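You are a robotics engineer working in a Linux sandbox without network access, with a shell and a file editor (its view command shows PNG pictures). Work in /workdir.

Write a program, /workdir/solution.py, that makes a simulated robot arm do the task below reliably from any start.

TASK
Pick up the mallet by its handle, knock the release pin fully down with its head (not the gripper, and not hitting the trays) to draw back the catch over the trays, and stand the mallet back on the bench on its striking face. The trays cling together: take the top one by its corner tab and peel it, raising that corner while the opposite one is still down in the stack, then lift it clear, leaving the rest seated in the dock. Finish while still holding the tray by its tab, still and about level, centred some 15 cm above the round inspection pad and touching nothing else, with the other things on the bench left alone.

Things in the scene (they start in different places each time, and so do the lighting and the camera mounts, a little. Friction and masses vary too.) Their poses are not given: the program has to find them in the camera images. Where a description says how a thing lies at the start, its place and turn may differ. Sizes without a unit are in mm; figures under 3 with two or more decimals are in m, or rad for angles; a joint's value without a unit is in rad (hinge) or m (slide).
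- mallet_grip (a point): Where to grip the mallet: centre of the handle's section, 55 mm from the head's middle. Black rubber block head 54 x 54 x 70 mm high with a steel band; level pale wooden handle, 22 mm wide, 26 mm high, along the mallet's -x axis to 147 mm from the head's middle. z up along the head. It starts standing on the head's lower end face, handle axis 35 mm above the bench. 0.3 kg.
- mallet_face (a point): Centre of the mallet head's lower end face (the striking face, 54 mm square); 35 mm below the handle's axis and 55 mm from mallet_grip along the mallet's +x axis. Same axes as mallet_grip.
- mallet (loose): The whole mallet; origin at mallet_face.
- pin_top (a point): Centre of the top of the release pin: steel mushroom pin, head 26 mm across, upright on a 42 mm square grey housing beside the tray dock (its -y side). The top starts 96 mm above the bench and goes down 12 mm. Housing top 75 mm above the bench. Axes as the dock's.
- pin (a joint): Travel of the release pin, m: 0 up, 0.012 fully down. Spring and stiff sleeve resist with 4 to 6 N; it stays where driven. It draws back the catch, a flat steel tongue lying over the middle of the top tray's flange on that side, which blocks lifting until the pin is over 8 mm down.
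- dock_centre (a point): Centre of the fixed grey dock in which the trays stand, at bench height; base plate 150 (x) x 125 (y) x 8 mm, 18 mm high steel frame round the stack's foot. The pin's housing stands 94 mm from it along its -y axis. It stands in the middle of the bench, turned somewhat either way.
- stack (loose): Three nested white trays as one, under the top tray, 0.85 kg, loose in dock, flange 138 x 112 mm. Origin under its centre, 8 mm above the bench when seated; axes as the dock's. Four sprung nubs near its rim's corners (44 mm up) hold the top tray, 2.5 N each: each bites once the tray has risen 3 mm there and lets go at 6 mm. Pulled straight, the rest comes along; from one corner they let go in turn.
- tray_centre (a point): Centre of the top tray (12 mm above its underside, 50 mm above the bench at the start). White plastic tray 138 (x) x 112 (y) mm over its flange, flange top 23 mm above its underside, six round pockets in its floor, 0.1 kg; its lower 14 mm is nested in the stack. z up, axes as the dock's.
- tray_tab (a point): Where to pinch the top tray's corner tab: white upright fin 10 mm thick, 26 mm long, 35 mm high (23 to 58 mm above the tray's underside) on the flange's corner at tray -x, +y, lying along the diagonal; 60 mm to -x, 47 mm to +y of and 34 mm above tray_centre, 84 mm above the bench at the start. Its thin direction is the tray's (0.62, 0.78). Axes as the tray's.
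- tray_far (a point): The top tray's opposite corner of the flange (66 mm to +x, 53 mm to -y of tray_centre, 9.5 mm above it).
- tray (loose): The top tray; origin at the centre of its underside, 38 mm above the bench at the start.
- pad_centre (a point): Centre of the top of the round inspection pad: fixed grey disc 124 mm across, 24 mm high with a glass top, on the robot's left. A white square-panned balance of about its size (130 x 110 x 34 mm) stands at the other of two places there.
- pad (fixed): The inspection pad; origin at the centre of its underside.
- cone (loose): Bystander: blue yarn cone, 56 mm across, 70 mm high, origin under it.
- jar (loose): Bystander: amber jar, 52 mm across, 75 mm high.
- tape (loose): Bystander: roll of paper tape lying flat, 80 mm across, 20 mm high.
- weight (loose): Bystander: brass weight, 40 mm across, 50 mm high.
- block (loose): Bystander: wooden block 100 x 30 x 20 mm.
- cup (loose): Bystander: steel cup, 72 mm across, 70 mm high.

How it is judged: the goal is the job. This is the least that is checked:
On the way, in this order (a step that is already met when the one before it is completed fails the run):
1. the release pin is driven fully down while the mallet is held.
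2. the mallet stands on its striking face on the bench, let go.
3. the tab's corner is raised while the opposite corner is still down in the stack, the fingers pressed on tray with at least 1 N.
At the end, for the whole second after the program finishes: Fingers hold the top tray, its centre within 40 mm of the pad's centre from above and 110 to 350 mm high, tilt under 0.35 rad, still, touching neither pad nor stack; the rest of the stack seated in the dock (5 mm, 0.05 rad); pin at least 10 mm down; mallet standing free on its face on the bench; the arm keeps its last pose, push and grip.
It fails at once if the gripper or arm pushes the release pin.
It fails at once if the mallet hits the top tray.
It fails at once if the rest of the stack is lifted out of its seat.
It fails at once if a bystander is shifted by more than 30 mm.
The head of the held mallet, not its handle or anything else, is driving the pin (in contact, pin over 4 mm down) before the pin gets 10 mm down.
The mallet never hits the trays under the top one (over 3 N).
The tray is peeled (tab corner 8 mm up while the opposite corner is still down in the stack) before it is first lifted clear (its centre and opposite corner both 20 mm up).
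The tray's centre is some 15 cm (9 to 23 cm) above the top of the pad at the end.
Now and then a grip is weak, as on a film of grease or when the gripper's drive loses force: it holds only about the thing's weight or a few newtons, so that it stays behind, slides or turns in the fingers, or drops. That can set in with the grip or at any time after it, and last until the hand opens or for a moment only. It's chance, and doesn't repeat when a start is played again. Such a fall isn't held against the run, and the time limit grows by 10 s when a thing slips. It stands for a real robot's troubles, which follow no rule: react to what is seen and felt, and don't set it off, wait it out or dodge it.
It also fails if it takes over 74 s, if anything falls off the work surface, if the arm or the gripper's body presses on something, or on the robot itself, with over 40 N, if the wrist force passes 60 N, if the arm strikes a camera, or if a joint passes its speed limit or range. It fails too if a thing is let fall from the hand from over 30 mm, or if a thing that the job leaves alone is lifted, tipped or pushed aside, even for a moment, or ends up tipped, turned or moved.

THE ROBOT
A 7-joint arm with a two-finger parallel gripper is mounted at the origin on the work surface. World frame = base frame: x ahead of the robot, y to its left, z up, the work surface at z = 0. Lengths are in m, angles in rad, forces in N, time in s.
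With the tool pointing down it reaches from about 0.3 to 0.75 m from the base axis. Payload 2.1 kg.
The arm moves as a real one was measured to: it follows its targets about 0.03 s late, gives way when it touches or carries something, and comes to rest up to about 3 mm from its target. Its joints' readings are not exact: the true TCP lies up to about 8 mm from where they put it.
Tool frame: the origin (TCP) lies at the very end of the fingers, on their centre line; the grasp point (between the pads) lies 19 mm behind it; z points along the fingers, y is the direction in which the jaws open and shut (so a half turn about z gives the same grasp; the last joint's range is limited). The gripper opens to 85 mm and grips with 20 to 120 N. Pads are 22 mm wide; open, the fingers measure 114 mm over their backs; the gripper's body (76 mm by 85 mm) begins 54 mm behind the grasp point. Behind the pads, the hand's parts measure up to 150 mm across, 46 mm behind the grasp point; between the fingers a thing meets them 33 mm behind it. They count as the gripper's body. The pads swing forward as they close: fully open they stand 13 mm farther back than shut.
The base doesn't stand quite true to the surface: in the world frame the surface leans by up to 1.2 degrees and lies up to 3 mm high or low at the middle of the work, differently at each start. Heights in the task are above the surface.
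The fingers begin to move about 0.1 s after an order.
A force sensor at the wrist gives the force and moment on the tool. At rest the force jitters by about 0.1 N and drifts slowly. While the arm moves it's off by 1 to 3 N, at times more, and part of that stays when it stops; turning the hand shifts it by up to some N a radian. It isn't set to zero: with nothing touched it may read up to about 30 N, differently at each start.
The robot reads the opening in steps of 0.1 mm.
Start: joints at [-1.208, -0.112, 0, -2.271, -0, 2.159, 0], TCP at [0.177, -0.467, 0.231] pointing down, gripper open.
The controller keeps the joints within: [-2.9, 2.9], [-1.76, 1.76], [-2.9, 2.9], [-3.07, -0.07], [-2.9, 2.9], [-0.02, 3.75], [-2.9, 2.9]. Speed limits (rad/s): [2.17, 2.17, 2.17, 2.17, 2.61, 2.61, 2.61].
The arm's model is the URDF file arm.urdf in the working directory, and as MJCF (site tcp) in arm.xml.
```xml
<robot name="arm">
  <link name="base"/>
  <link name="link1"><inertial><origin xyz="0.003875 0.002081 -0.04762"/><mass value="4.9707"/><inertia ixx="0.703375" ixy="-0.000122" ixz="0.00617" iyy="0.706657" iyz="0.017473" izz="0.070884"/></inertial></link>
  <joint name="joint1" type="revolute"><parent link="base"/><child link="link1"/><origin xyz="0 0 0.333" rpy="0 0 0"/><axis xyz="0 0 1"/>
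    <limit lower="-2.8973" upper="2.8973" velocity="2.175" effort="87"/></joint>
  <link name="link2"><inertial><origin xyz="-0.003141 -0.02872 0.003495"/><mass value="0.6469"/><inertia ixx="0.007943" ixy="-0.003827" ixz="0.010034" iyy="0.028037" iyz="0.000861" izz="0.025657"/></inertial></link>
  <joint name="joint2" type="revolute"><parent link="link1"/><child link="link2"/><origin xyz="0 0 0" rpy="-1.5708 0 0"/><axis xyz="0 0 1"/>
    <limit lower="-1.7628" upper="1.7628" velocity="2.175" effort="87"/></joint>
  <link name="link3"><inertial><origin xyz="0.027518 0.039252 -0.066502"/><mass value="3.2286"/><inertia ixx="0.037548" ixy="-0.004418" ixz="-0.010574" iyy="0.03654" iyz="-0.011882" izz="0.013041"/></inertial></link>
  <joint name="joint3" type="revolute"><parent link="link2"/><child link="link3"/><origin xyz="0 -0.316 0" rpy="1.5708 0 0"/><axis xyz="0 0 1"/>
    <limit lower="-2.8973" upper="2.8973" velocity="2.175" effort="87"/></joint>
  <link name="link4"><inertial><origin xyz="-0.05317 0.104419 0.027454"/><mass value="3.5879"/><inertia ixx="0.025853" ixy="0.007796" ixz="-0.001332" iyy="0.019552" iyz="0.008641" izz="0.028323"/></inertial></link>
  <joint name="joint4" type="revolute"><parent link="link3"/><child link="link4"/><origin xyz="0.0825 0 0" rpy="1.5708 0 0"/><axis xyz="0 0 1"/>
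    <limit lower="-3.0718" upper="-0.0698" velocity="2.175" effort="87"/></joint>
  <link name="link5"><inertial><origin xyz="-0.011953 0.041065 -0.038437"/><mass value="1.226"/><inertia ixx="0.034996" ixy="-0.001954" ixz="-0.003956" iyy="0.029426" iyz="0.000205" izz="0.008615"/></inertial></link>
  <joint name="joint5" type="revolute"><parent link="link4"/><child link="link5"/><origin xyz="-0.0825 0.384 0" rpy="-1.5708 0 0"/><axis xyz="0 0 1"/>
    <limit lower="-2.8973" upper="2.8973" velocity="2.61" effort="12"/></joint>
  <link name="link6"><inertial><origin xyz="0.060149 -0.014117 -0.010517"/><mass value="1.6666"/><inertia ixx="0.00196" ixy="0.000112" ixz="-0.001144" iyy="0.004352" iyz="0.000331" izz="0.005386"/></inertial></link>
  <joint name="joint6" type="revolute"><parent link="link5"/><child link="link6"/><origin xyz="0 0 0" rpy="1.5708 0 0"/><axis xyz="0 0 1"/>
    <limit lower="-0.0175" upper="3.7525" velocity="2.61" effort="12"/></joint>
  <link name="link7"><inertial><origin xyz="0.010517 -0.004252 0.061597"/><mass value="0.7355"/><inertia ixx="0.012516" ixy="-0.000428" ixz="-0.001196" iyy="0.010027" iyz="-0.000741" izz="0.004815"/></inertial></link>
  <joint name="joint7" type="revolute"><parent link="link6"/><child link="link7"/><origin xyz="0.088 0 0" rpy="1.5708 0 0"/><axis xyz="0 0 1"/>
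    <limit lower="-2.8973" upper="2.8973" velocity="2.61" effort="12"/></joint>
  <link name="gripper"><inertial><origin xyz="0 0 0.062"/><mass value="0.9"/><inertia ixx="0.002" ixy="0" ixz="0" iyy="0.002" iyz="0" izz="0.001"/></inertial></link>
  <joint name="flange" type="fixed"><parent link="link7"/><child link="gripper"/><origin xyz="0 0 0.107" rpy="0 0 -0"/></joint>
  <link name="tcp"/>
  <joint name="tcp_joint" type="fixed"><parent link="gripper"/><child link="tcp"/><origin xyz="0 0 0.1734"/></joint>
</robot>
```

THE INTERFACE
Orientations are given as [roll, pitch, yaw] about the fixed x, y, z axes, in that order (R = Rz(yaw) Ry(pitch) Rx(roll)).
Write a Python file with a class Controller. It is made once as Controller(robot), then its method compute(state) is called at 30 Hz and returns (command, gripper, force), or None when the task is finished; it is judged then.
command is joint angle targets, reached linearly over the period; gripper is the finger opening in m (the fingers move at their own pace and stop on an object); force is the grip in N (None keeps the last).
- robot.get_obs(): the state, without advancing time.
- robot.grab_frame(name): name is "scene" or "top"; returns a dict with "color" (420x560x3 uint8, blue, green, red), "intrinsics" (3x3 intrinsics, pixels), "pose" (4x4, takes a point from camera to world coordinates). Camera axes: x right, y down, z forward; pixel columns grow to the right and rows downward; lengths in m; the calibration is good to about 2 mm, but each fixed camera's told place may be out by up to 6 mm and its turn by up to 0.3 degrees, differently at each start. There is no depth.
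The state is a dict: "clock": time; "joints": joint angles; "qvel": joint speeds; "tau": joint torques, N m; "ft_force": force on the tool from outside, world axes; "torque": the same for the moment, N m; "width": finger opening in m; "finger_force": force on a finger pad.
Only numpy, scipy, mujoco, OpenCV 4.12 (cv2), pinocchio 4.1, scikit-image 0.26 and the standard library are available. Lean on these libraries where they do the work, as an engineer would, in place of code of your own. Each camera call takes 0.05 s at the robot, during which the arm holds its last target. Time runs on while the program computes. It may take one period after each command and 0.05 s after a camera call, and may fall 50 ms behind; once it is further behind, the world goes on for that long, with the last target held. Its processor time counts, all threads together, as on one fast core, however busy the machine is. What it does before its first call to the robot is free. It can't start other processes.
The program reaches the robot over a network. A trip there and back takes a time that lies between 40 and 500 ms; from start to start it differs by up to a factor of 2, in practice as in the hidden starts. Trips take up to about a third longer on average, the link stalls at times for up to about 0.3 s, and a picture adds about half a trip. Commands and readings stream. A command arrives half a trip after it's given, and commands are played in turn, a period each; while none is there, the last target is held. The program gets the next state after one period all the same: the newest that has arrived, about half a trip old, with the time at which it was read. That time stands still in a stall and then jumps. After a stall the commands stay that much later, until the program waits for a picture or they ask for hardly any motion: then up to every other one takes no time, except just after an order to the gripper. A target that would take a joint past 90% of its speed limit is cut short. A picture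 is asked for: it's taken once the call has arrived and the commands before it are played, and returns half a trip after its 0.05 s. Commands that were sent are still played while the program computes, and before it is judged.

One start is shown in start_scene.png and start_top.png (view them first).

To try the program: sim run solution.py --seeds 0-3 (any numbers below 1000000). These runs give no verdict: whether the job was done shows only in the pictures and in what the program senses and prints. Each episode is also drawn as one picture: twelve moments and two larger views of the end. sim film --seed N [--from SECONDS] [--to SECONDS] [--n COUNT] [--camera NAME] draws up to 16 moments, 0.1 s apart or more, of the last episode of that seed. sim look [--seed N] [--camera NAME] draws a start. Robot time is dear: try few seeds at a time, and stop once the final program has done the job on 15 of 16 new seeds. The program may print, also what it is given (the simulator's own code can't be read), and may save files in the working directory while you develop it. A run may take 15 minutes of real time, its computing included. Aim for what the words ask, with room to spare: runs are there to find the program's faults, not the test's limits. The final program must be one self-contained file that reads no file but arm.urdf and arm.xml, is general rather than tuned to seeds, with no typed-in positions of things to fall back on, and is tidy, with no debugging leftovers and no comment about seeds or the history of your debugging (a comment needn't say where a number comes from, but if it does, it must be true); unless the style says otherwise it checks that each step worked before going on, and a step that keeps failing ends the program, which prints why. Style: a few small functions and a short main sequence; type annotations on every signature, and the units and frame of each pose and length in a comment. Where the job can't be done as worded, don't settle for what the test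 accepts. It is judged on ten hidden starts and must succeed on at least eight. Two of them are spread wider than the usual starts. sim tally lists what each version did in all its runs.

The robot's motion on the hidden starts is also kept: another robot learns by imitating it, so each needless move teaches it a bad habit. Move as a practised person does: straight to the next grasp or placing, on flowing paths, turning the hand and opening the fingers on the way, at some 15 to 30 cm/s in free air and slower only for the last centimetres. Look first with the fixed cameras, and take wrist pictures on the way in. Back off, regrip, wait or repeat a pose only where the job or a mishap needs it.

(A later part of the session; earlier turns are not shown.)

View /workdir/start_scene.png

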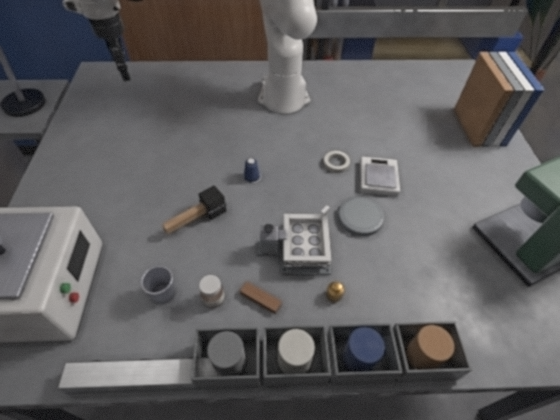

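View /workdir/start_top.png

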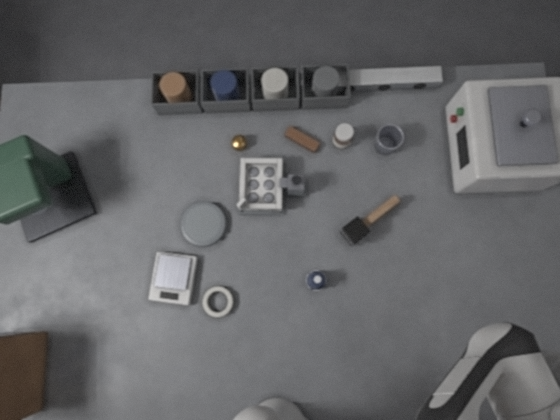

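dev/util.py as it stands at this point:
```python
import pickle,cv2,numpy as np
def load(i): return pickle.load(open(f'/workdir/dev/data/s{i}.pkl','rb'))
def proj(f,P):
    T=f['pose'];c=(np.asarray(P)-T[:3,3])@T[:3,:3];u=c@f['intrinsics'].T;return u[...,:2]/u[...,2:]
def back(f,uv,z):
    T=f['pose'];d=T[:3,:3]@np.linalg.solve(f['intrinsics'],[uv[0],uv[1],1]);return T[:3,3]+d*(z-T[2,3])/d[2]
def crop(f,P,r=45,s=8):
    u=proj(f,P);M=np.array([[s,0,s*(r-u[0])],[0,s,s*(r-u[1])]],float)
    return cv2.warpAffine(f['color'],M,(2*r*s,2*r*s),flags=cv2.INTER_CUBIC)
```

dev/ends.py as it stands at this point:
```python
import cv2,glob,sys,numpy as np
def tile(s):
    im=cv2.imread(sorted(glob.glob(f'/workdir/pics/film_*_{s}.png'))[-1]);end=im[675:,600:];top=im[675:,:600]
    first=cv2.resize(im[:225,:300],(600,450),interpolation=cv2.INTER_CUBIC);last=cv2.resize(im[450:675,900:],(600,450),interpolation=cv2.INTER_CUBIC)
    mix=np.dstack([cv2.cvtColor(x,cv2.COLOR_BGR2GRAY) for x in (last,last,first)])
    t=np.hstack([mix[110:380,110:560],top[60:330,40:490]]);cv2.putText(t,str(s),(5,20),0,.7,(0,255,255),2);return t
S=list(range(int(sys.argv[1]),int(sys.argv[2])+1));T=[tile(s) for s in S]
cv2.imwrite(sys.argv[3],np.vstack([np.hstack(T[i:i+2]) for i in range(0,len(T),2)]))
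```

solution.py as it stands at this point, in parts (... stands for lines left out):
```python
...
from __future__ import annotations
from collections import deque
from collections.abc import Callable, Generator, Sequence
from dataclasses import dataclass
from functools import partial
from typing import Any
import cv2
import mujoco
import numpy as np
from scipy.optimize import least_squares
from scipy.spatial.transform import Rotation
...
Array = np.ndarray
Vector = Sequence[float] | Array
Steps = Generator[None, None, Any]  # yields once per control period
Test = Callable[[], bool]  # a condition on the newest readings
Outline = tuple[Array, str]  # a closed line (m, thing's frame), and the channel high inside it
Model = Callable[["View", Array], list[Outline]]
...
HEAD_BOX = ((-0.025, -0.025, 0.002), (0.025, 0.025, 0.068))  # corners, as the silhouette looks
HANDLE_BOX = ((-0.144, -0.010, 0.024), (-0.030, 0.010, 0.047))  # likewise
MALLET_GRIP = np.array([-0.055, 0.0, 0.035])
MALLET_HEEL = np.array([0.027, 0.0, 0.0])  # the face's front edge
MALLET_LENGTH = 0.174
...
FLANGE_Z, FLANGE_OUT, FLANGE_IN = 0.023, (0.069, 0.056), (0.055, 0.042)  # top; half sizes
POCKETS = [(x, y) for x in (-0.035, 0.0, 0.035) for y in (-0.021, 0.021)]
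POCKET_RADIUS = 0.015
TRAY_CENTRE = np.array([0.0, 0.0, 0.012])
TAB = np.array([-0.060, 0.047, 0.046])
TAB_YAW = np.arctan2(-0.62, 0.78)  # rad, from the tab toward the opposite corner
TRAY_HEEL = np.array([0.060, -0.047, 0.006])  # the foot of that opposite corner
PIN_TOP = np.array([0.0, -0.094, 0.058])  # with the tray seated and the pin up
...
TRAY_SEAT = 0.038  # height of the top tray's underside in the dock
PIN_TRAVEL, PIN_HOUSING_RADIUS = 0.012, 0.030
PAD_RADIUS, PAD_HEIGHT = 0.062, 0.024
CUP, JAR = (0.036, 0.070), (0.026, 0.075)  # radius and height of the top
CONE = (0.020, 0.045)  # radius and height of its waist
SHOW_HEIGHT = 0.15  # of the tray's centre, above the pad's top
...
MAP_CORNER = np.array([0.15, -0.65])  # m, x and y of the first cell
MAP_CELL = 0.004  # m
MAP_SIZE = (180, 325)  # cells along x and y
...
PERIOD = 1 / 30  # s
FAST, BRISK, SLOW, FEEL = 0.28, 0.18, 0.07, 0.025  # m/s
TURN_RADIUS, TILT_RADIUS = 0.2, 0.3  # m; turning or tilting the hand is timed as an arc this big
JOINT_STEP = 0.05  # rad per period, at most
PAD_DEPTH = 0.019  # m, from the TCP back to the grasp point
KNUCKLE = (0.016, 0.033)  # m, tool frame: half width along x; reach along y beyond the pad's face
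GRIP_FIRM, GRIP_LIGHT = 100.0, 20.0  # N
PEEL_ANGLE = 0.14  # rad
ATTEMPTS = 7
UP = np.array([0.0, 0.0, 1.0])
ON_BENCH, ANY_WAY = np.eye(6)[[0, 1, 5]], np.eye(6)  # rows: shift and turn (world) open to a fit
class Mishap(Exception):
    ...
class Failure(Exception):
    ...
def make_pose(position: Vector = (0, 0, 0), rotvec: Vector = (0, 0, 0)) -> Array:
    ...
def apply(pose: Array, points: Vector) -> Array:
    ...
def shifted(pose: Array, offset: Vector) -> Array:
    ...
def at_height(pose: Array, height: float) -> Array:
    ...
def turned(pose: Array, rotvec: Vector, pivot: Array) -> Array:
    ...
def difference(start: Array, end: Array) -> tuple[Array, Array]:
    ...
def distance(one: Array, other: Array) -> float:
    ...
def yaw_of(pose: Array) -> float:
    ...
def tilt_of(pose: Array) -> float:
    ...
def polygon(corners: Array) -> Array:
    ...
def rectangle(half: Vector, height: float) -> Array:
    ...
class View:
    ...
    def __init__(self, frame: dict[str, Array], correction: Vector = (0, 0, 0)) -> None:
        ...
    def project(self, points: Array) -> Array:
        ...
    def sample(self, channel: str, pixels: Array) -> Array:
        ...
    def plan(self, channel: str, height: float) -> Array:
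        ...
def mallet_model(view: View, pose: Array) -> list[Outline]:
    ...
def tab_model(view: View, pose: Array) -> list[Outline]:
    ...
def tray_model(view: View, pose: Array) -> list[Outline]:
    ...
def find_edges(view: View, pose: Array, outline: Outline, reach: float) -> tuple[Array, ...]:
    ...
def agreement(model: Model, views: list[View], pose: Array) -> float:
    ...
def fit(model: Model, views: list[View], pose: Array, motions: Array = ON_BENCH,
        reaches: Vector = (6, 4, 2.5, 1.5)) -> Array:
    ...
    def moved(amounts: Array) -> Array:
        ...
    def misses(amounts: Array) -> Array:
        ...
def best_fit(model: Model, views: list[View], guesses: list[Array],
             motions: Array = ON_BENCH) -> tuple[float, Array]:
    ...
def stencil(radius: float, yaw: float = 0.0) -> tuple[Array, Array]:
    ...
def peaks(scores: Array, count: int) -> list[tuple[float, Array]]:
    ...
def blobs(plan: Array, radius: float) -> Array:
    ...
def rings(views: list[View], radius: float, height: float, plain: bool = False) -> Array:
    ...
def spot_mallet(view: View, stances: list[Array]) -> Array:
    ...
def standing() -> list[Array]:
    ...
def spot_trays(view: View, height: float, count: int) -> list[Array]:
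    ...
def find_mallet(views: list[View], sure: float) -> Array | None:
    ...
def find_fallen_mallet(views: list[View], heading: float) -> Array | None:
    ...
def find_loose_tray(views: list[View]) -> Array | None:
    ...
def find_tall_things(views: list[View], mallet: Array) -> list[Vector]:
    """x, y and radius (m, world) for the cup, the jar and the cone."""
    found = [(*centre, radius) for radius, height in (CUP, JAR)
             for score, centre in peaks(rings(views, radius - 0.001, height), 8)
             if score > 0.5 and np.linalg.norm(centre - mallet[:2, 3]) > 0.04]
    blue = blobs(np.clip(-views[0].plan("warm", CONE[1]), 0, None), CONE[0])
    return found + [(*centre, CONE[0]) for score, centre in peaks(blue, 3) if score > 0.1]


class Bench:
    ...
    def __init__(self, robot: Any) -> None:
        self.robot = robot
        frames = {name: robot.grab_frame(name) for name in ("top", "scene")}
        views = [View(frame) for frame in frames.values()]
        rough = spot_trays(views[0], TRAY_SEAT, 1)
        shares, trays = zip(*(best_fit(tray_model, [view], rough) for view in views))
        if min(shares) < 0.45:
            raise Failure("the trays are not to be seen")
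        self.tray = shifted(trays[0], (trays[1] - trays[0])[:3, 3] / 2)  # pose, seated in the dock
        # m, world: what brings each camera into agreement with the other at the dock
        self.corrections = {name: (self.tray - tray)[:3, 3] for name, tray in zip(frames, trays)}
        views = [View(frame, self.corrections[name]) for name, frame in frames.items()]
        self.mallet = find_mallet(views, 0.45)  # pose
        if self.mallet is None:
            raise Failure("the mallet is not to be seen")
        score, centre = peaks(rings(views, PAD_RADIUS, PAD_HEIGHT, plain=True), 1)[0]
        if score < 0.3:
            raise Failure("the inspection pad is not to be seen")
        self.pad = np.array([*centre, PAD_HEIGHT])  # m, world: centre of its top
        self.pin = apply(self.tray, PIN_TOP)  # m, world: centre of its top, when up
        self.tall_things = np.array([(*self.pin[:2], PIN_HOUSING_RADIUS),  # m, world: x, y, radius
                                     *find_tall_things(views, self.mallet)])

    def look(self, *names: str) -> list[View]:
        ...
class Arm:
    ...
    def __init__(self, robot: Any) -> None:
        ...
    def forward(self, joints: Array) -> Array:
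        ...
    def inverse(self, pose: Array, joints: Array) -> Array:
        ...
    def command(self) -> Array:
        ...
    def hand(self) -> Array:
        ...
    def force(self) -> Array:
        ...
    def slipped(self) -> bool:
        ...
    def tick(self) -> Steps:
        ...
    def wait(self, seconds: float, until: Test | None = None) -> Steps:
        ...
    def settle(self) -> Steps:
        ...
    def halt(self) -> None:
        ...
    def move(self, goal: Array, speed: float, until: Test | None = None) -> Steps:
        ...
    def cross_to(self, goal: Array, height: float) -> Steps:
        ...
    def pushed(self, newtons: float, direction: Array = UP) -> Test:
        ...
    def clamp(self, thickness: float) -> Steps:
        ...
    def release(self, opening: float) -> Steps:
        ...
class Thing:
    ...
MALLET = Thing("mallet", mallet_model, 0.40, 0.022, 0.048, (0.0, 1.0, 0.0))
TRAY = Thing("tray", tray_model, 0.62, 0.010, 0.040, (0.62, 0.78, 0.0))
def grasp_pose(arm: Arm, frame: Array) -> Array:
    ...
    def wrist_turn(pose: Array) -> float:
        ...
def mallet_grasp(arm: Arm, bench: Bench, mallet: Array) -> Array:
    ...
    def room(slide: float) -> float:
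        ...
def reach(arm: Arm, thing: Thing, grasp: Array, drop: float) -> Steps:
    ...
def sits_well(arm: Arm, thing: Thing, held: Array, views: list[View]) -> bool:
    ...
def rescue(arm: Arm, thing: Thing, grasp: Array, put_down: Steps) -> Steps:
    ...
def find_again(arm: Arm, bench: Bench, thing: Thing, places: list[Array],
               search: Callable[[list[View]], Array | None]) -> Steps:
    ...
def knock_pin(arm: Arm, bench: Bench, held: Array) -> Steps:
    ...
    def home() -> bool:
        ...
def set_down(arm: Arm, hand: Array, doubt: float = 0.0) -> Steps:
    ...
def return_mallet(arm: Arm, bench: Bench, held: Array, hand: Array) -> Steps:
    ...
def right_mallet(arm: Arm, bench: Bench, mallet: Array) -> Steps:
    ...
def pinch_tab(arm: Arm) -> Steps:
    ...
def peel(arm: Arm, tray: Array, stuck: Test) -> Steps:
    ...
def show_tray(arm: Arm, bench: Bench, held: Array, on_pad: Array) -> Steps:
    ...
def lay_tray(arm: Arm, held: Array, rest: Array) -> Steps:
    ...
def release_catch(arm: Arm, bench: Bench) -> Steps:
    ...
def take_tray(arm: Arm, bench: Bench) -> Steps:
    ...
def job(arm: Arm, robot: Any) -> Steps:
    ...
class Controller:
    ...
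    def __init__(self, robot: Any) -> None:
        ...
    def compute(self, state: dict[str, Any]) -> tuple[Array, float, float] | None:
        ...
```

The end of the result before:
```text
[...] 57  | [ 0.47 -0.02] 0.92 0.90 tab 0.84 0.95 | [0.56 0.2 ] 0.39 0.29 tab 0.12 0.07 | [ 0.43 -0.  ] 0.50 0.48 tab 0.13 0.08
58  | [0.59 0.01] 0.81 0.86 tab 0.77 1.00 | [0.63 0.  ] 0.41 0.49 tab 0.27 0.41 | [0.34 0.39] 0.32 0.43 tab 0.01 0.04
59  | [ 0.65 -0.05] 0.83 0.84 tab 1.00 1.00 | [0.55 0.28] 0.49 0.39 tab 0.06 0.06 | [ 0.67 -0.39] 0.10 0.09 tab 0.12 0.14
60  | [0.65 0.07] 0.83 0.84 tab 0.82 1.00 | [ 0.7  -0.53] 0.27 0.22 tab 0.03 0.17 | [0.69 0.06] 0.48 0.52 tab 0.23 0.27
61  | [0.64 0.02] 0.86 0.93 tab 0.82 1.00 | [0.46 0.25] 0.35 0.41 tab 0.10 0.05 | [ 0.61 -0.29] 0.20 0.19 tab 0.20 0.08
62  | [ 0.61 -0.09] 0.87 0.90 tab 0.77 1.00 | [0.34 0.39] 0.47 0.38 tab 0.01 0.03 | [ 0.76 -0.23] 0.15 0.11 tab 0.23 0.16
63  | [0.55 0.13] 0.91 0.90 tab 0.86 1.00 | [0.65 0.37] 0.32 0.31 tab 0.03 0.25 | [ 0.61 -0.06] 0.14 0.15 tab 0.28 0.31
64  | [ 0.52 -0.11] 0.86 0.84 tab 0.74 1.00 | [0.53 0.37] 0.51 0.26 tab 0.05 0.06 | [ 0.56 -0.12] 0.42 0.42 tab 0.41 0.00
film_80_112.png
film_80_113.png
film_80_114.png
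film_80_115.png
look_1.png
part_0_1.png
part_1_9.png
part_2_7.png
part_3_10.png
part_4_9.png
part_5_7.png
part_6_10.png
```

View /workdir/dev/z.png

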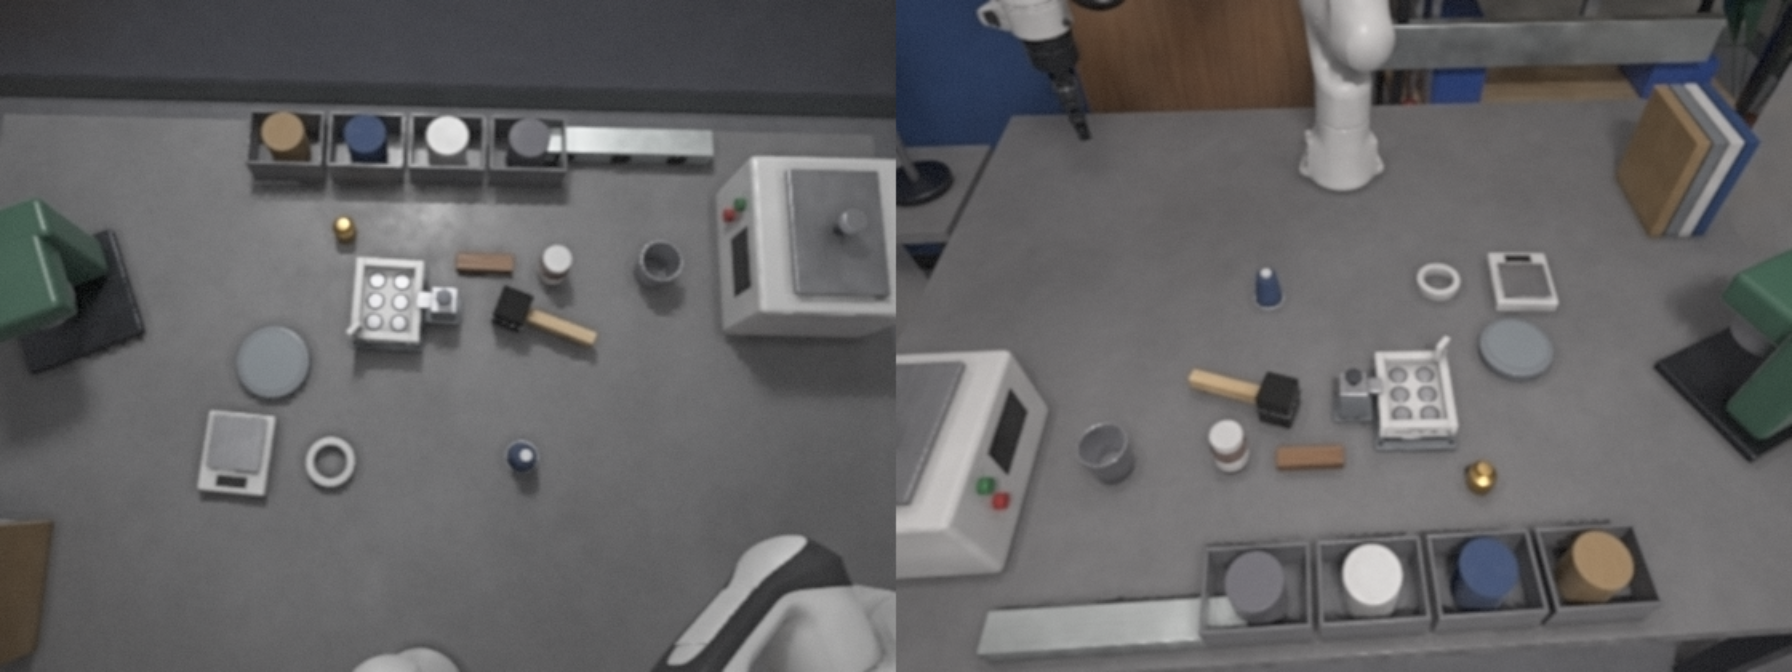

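```bash
cd /workdir; python - <<'E'
exec(open('dev/ed.py').read())
rep('''        rough = spot_trays(views[0], TRAY_SEAT, 1)
        shares, trays = zip(*(best_fit(tray_model, [view], rough) for view in views))
        if min(shares) < 0.45:
''','''        roughs = [rough for view in views for rough in spot_trays(view, TRAY_SEAT, 2)]
        _, rough = best_fit(tray_model, views[:1], roughs)
        shares, trays = zip(*(best_fit(tray_model, [view], [rough]) for view in views))
        if min(shares) < 0.55:
''')
save()
E
cd dev; cat > p9.py <<'E'
import sys;sys.path.insert(0,'..')
from solution import *
from util import load
import time,os
os.chdir('..')
class R:
    def __init__(s,d): s.d=d
    def grab_frame(s,n): return s.d[n+'0']
    def get_obs(s): return s.d['s']
T=[];rows=[]
for i in range(65):
    r=R(load(i));t0=time.process_time();b=Bench(r);t1=time.process_time();V=b.look('top','scene');a=Arm(r);g=mallet_grasp(a,b,b.mallet)
    ro=[spot_mallet(v,standing()) for v in V];F=[best_fit(mallet_model,[v],ro) for v in V];P=[p[0] for p in peaks(rings(V,PAD_RADIUS,PAD_HEIGHT,True),2)]
    q=apply(np.linalg.inv(b.mallet),g[:3,3])*1e3
    rows.append([t1-t0,F[0][0],F[1][0],distance(F[0][1],F[1][1])*1e3,distance(*ro)*1e3,*P,P[0]-P[1],agreement(tray_model,V,b.tray),q[0],q[2]])
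    if q[0]<-56 or q[2]>20.5 or rows[-1][3]>10 or rows[-1][4]>30 or P[0]-P[1]<.15: print(i,np.round(rows[-1],2))
    im=r.d['top0']['color'].copy();v=V[0];an=np.linspace(0,6.28,40);C=lambda c,R:np.array(c)+R*np.c_[np.cos(an),np.sin(an),0*an]
    dr=lambda pts,col:cv2.polylines(im,[v.project(pts).round().astype('i4')],True,col)
    dr(C(b.pad,.062),(0,255,0));dr(apply(b.tray,rectangle(FLANGE_OUT,FLANGE_Z)),(0,255,0))
    for x,y,R_ in b.tall_things: dr(C((x,y,.07),R_),(0,0,255))
    dr(apply(g,rectangle((.016,.057),-.048)),(255,255,0));T.append(im[105:315,85:455])
np.set_printoptions(precision=2,suppress=True);print(np.min(rows,0));print(np.max(rows,0))
T=T[25:];cv2.imwrite('dev/z.png',np.vstack([np.hstack(T[i:i+5]) for i in range(0,40,5)]))
E
python p9.py; python ends.py 109 114 z2.png
```

View /workdir/dev/z.png

```text
0 [  0.74   0.75   0.7    1.39   8.     0.62   0.25   0.36   0.85 -95.
  20.  ]
4 [  0.64   0.8    0.68   2.61  16.49   0.62   0.32   0.31   0.91 -55.
  29.  ]
5 [  0.62   0.75   0.71   9.99  32.25   0.53   0.16   0.37   0.87 -55.
  20.  ]
20 [  0.85   0.7    0.75   8.1    4.     0.57   0.33   0.24   0.9  -65.
  20.  ]
24 [  0.68   0.82   0.84   2.35  16.97   0.73   0.35   0.38   0.88 -75.
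  20.  ]
32 [  0.66   0.65   0.78   2.21  12.65   0.68   0.34   0.34   0.92 -55.
  29.  ]
37 [  0.69   0.6    0.77   2.85  32.98   0.57   0.27   0.3    0.85 -55.
  20.  ]
38 [  0.69   0.76   0.81   2.52  16.     0.71   0.31   0.39   0.9  -55.
  27.23]
39 [  0.69   0.8    0.73   3.93  32.     0.61   0.32   0.29   0.9  -55.
  20.  ]
[  0.55   0.6    0.64   0.28   4.     0.51   0.16   0.2    0.83 -95.
  20.  ]
[  0.88   0.87   0.9    9.99  32.98   0.77   0.39   0.45   0.92 -55.
  29.  ]
```

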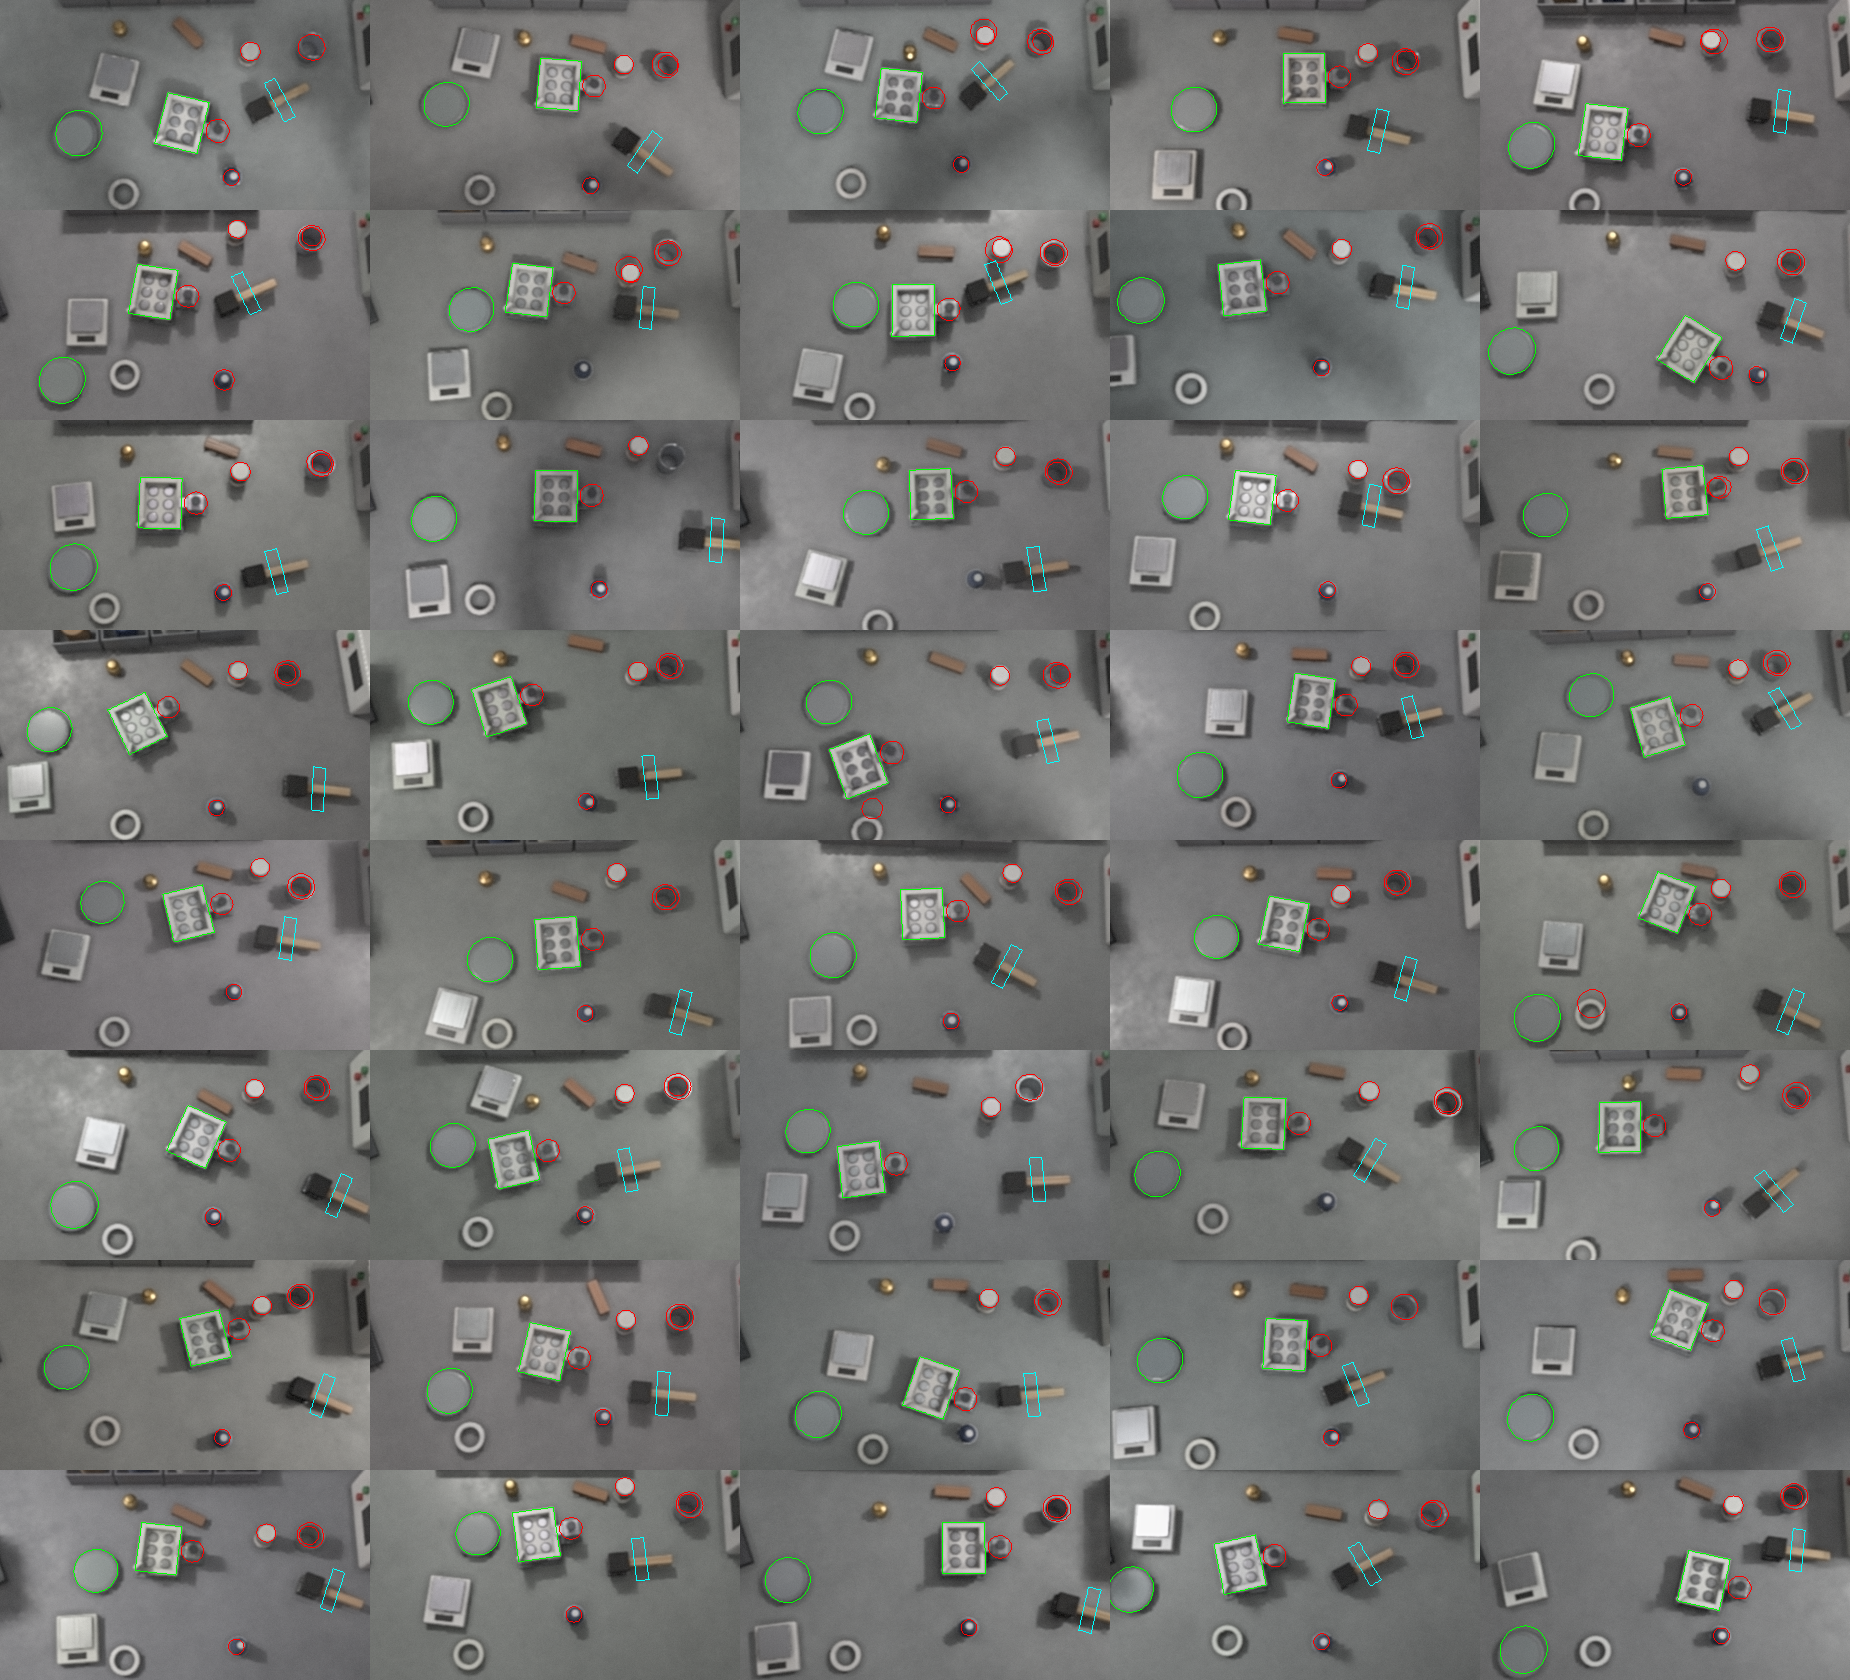

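```bash
cd /workdir; sed -i 's/in peaks(blue, 3) if score > 0.1\]/in peaks(blue, 3) if score > 0.05]/; s/if score > 0.5 and np.linalg/if score > 0.45 and np.linalg/' solution.py; cd dev; python p9.py; cd ..; for s in 205 206 207 208 209 211 212 213 214 215; do sim look --seed $s >/dev/null; done; cd dev; python - <<'E'
from util import *
import glob
for i in (32,38):
    im=load(i)['scene0']['color'].astype(float);print(i,min((abs(cv2.imread(f)-im).mean(),f) for f in glob.glob('../pics/look_2*')))
E
```

```text
0 [  0.85   0.75   0.7    1.39   8.     0.62   0.25   0.36   0.85 -95.
  20.  ]
4 [  0.71   0.8    0.68   2.61  16.49   0.62   0.32   0.31   0.91 -55.
  29.  ]
5 [  0.84   0.75   0.71   9.99  32.25   0.53   0.16   0.37   0.87 -55.
  20.  ]
20 [  0.57   0.7    0.75   8.1    4.     0.57   0.33   0.24   0.9  -65.
  20.  ]
24 [   0.69    0.82    0.84    2.35   16.97    0.73    0.35    0.38    0.88
 -100.     20.  ]
32 [  0.58   0.65   0.78   2.21  12.65   0.68   0.34   0.34   0.92 -55.
  29.  ]
37 [  0.62   0.6    0.77   2.85  32.98   0.57   0.27   0.3    0.85 -55.
  20.  ]
38 [  0.59   0.76   0.81   2.52  16.     0.71   0.31   0.39   0.9  -55.
  27.23]
39 [  0.81   0.8    0.73   3.93  32.     0.61   0.32   0.29   0.9  -55.
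  20.  ]
[   0.52    0.6     0.64    0.28    4.      0.51    0.16    0.2     0.83
 -100.     20.  ]
[  0.85   0.87   0.9    9.99  32.98   0.77   0.39   0.45   0.92 -55.
  29.  ]
32 (np.float64(18.975561224489795), '../pics/look_2.png')
38 (np.float64(19.80435232426304), '../pics/look_2.png')
```

```bash
cd /workdir; sed -i 's/if score > 0.45 and np.linalg/if score > 0.5 and np.linalg/' solution.py; ls -t pics | grep look; cd dev; python - <<'E'
from util import *
import glob
for i in (32,38):
    im=load(i)['scene0']['color'].astype(float);print(i,min((abs(cv2.imread(f)-im).mean(),f) for f in glob.glob('../pics/look_*')))
E
```

```text
look_11.png
look_10.png
look_9.png
look_8.png
look_7.png
look_6.png
look_5.png
look_4.png
look_3.png
look_2.png
look_1.png
32 (np.float64(1.7811011904761904), '../pics/look_4.png')
38 (np.float64(1.7733404195011337), '../pics/look_9.png')
```

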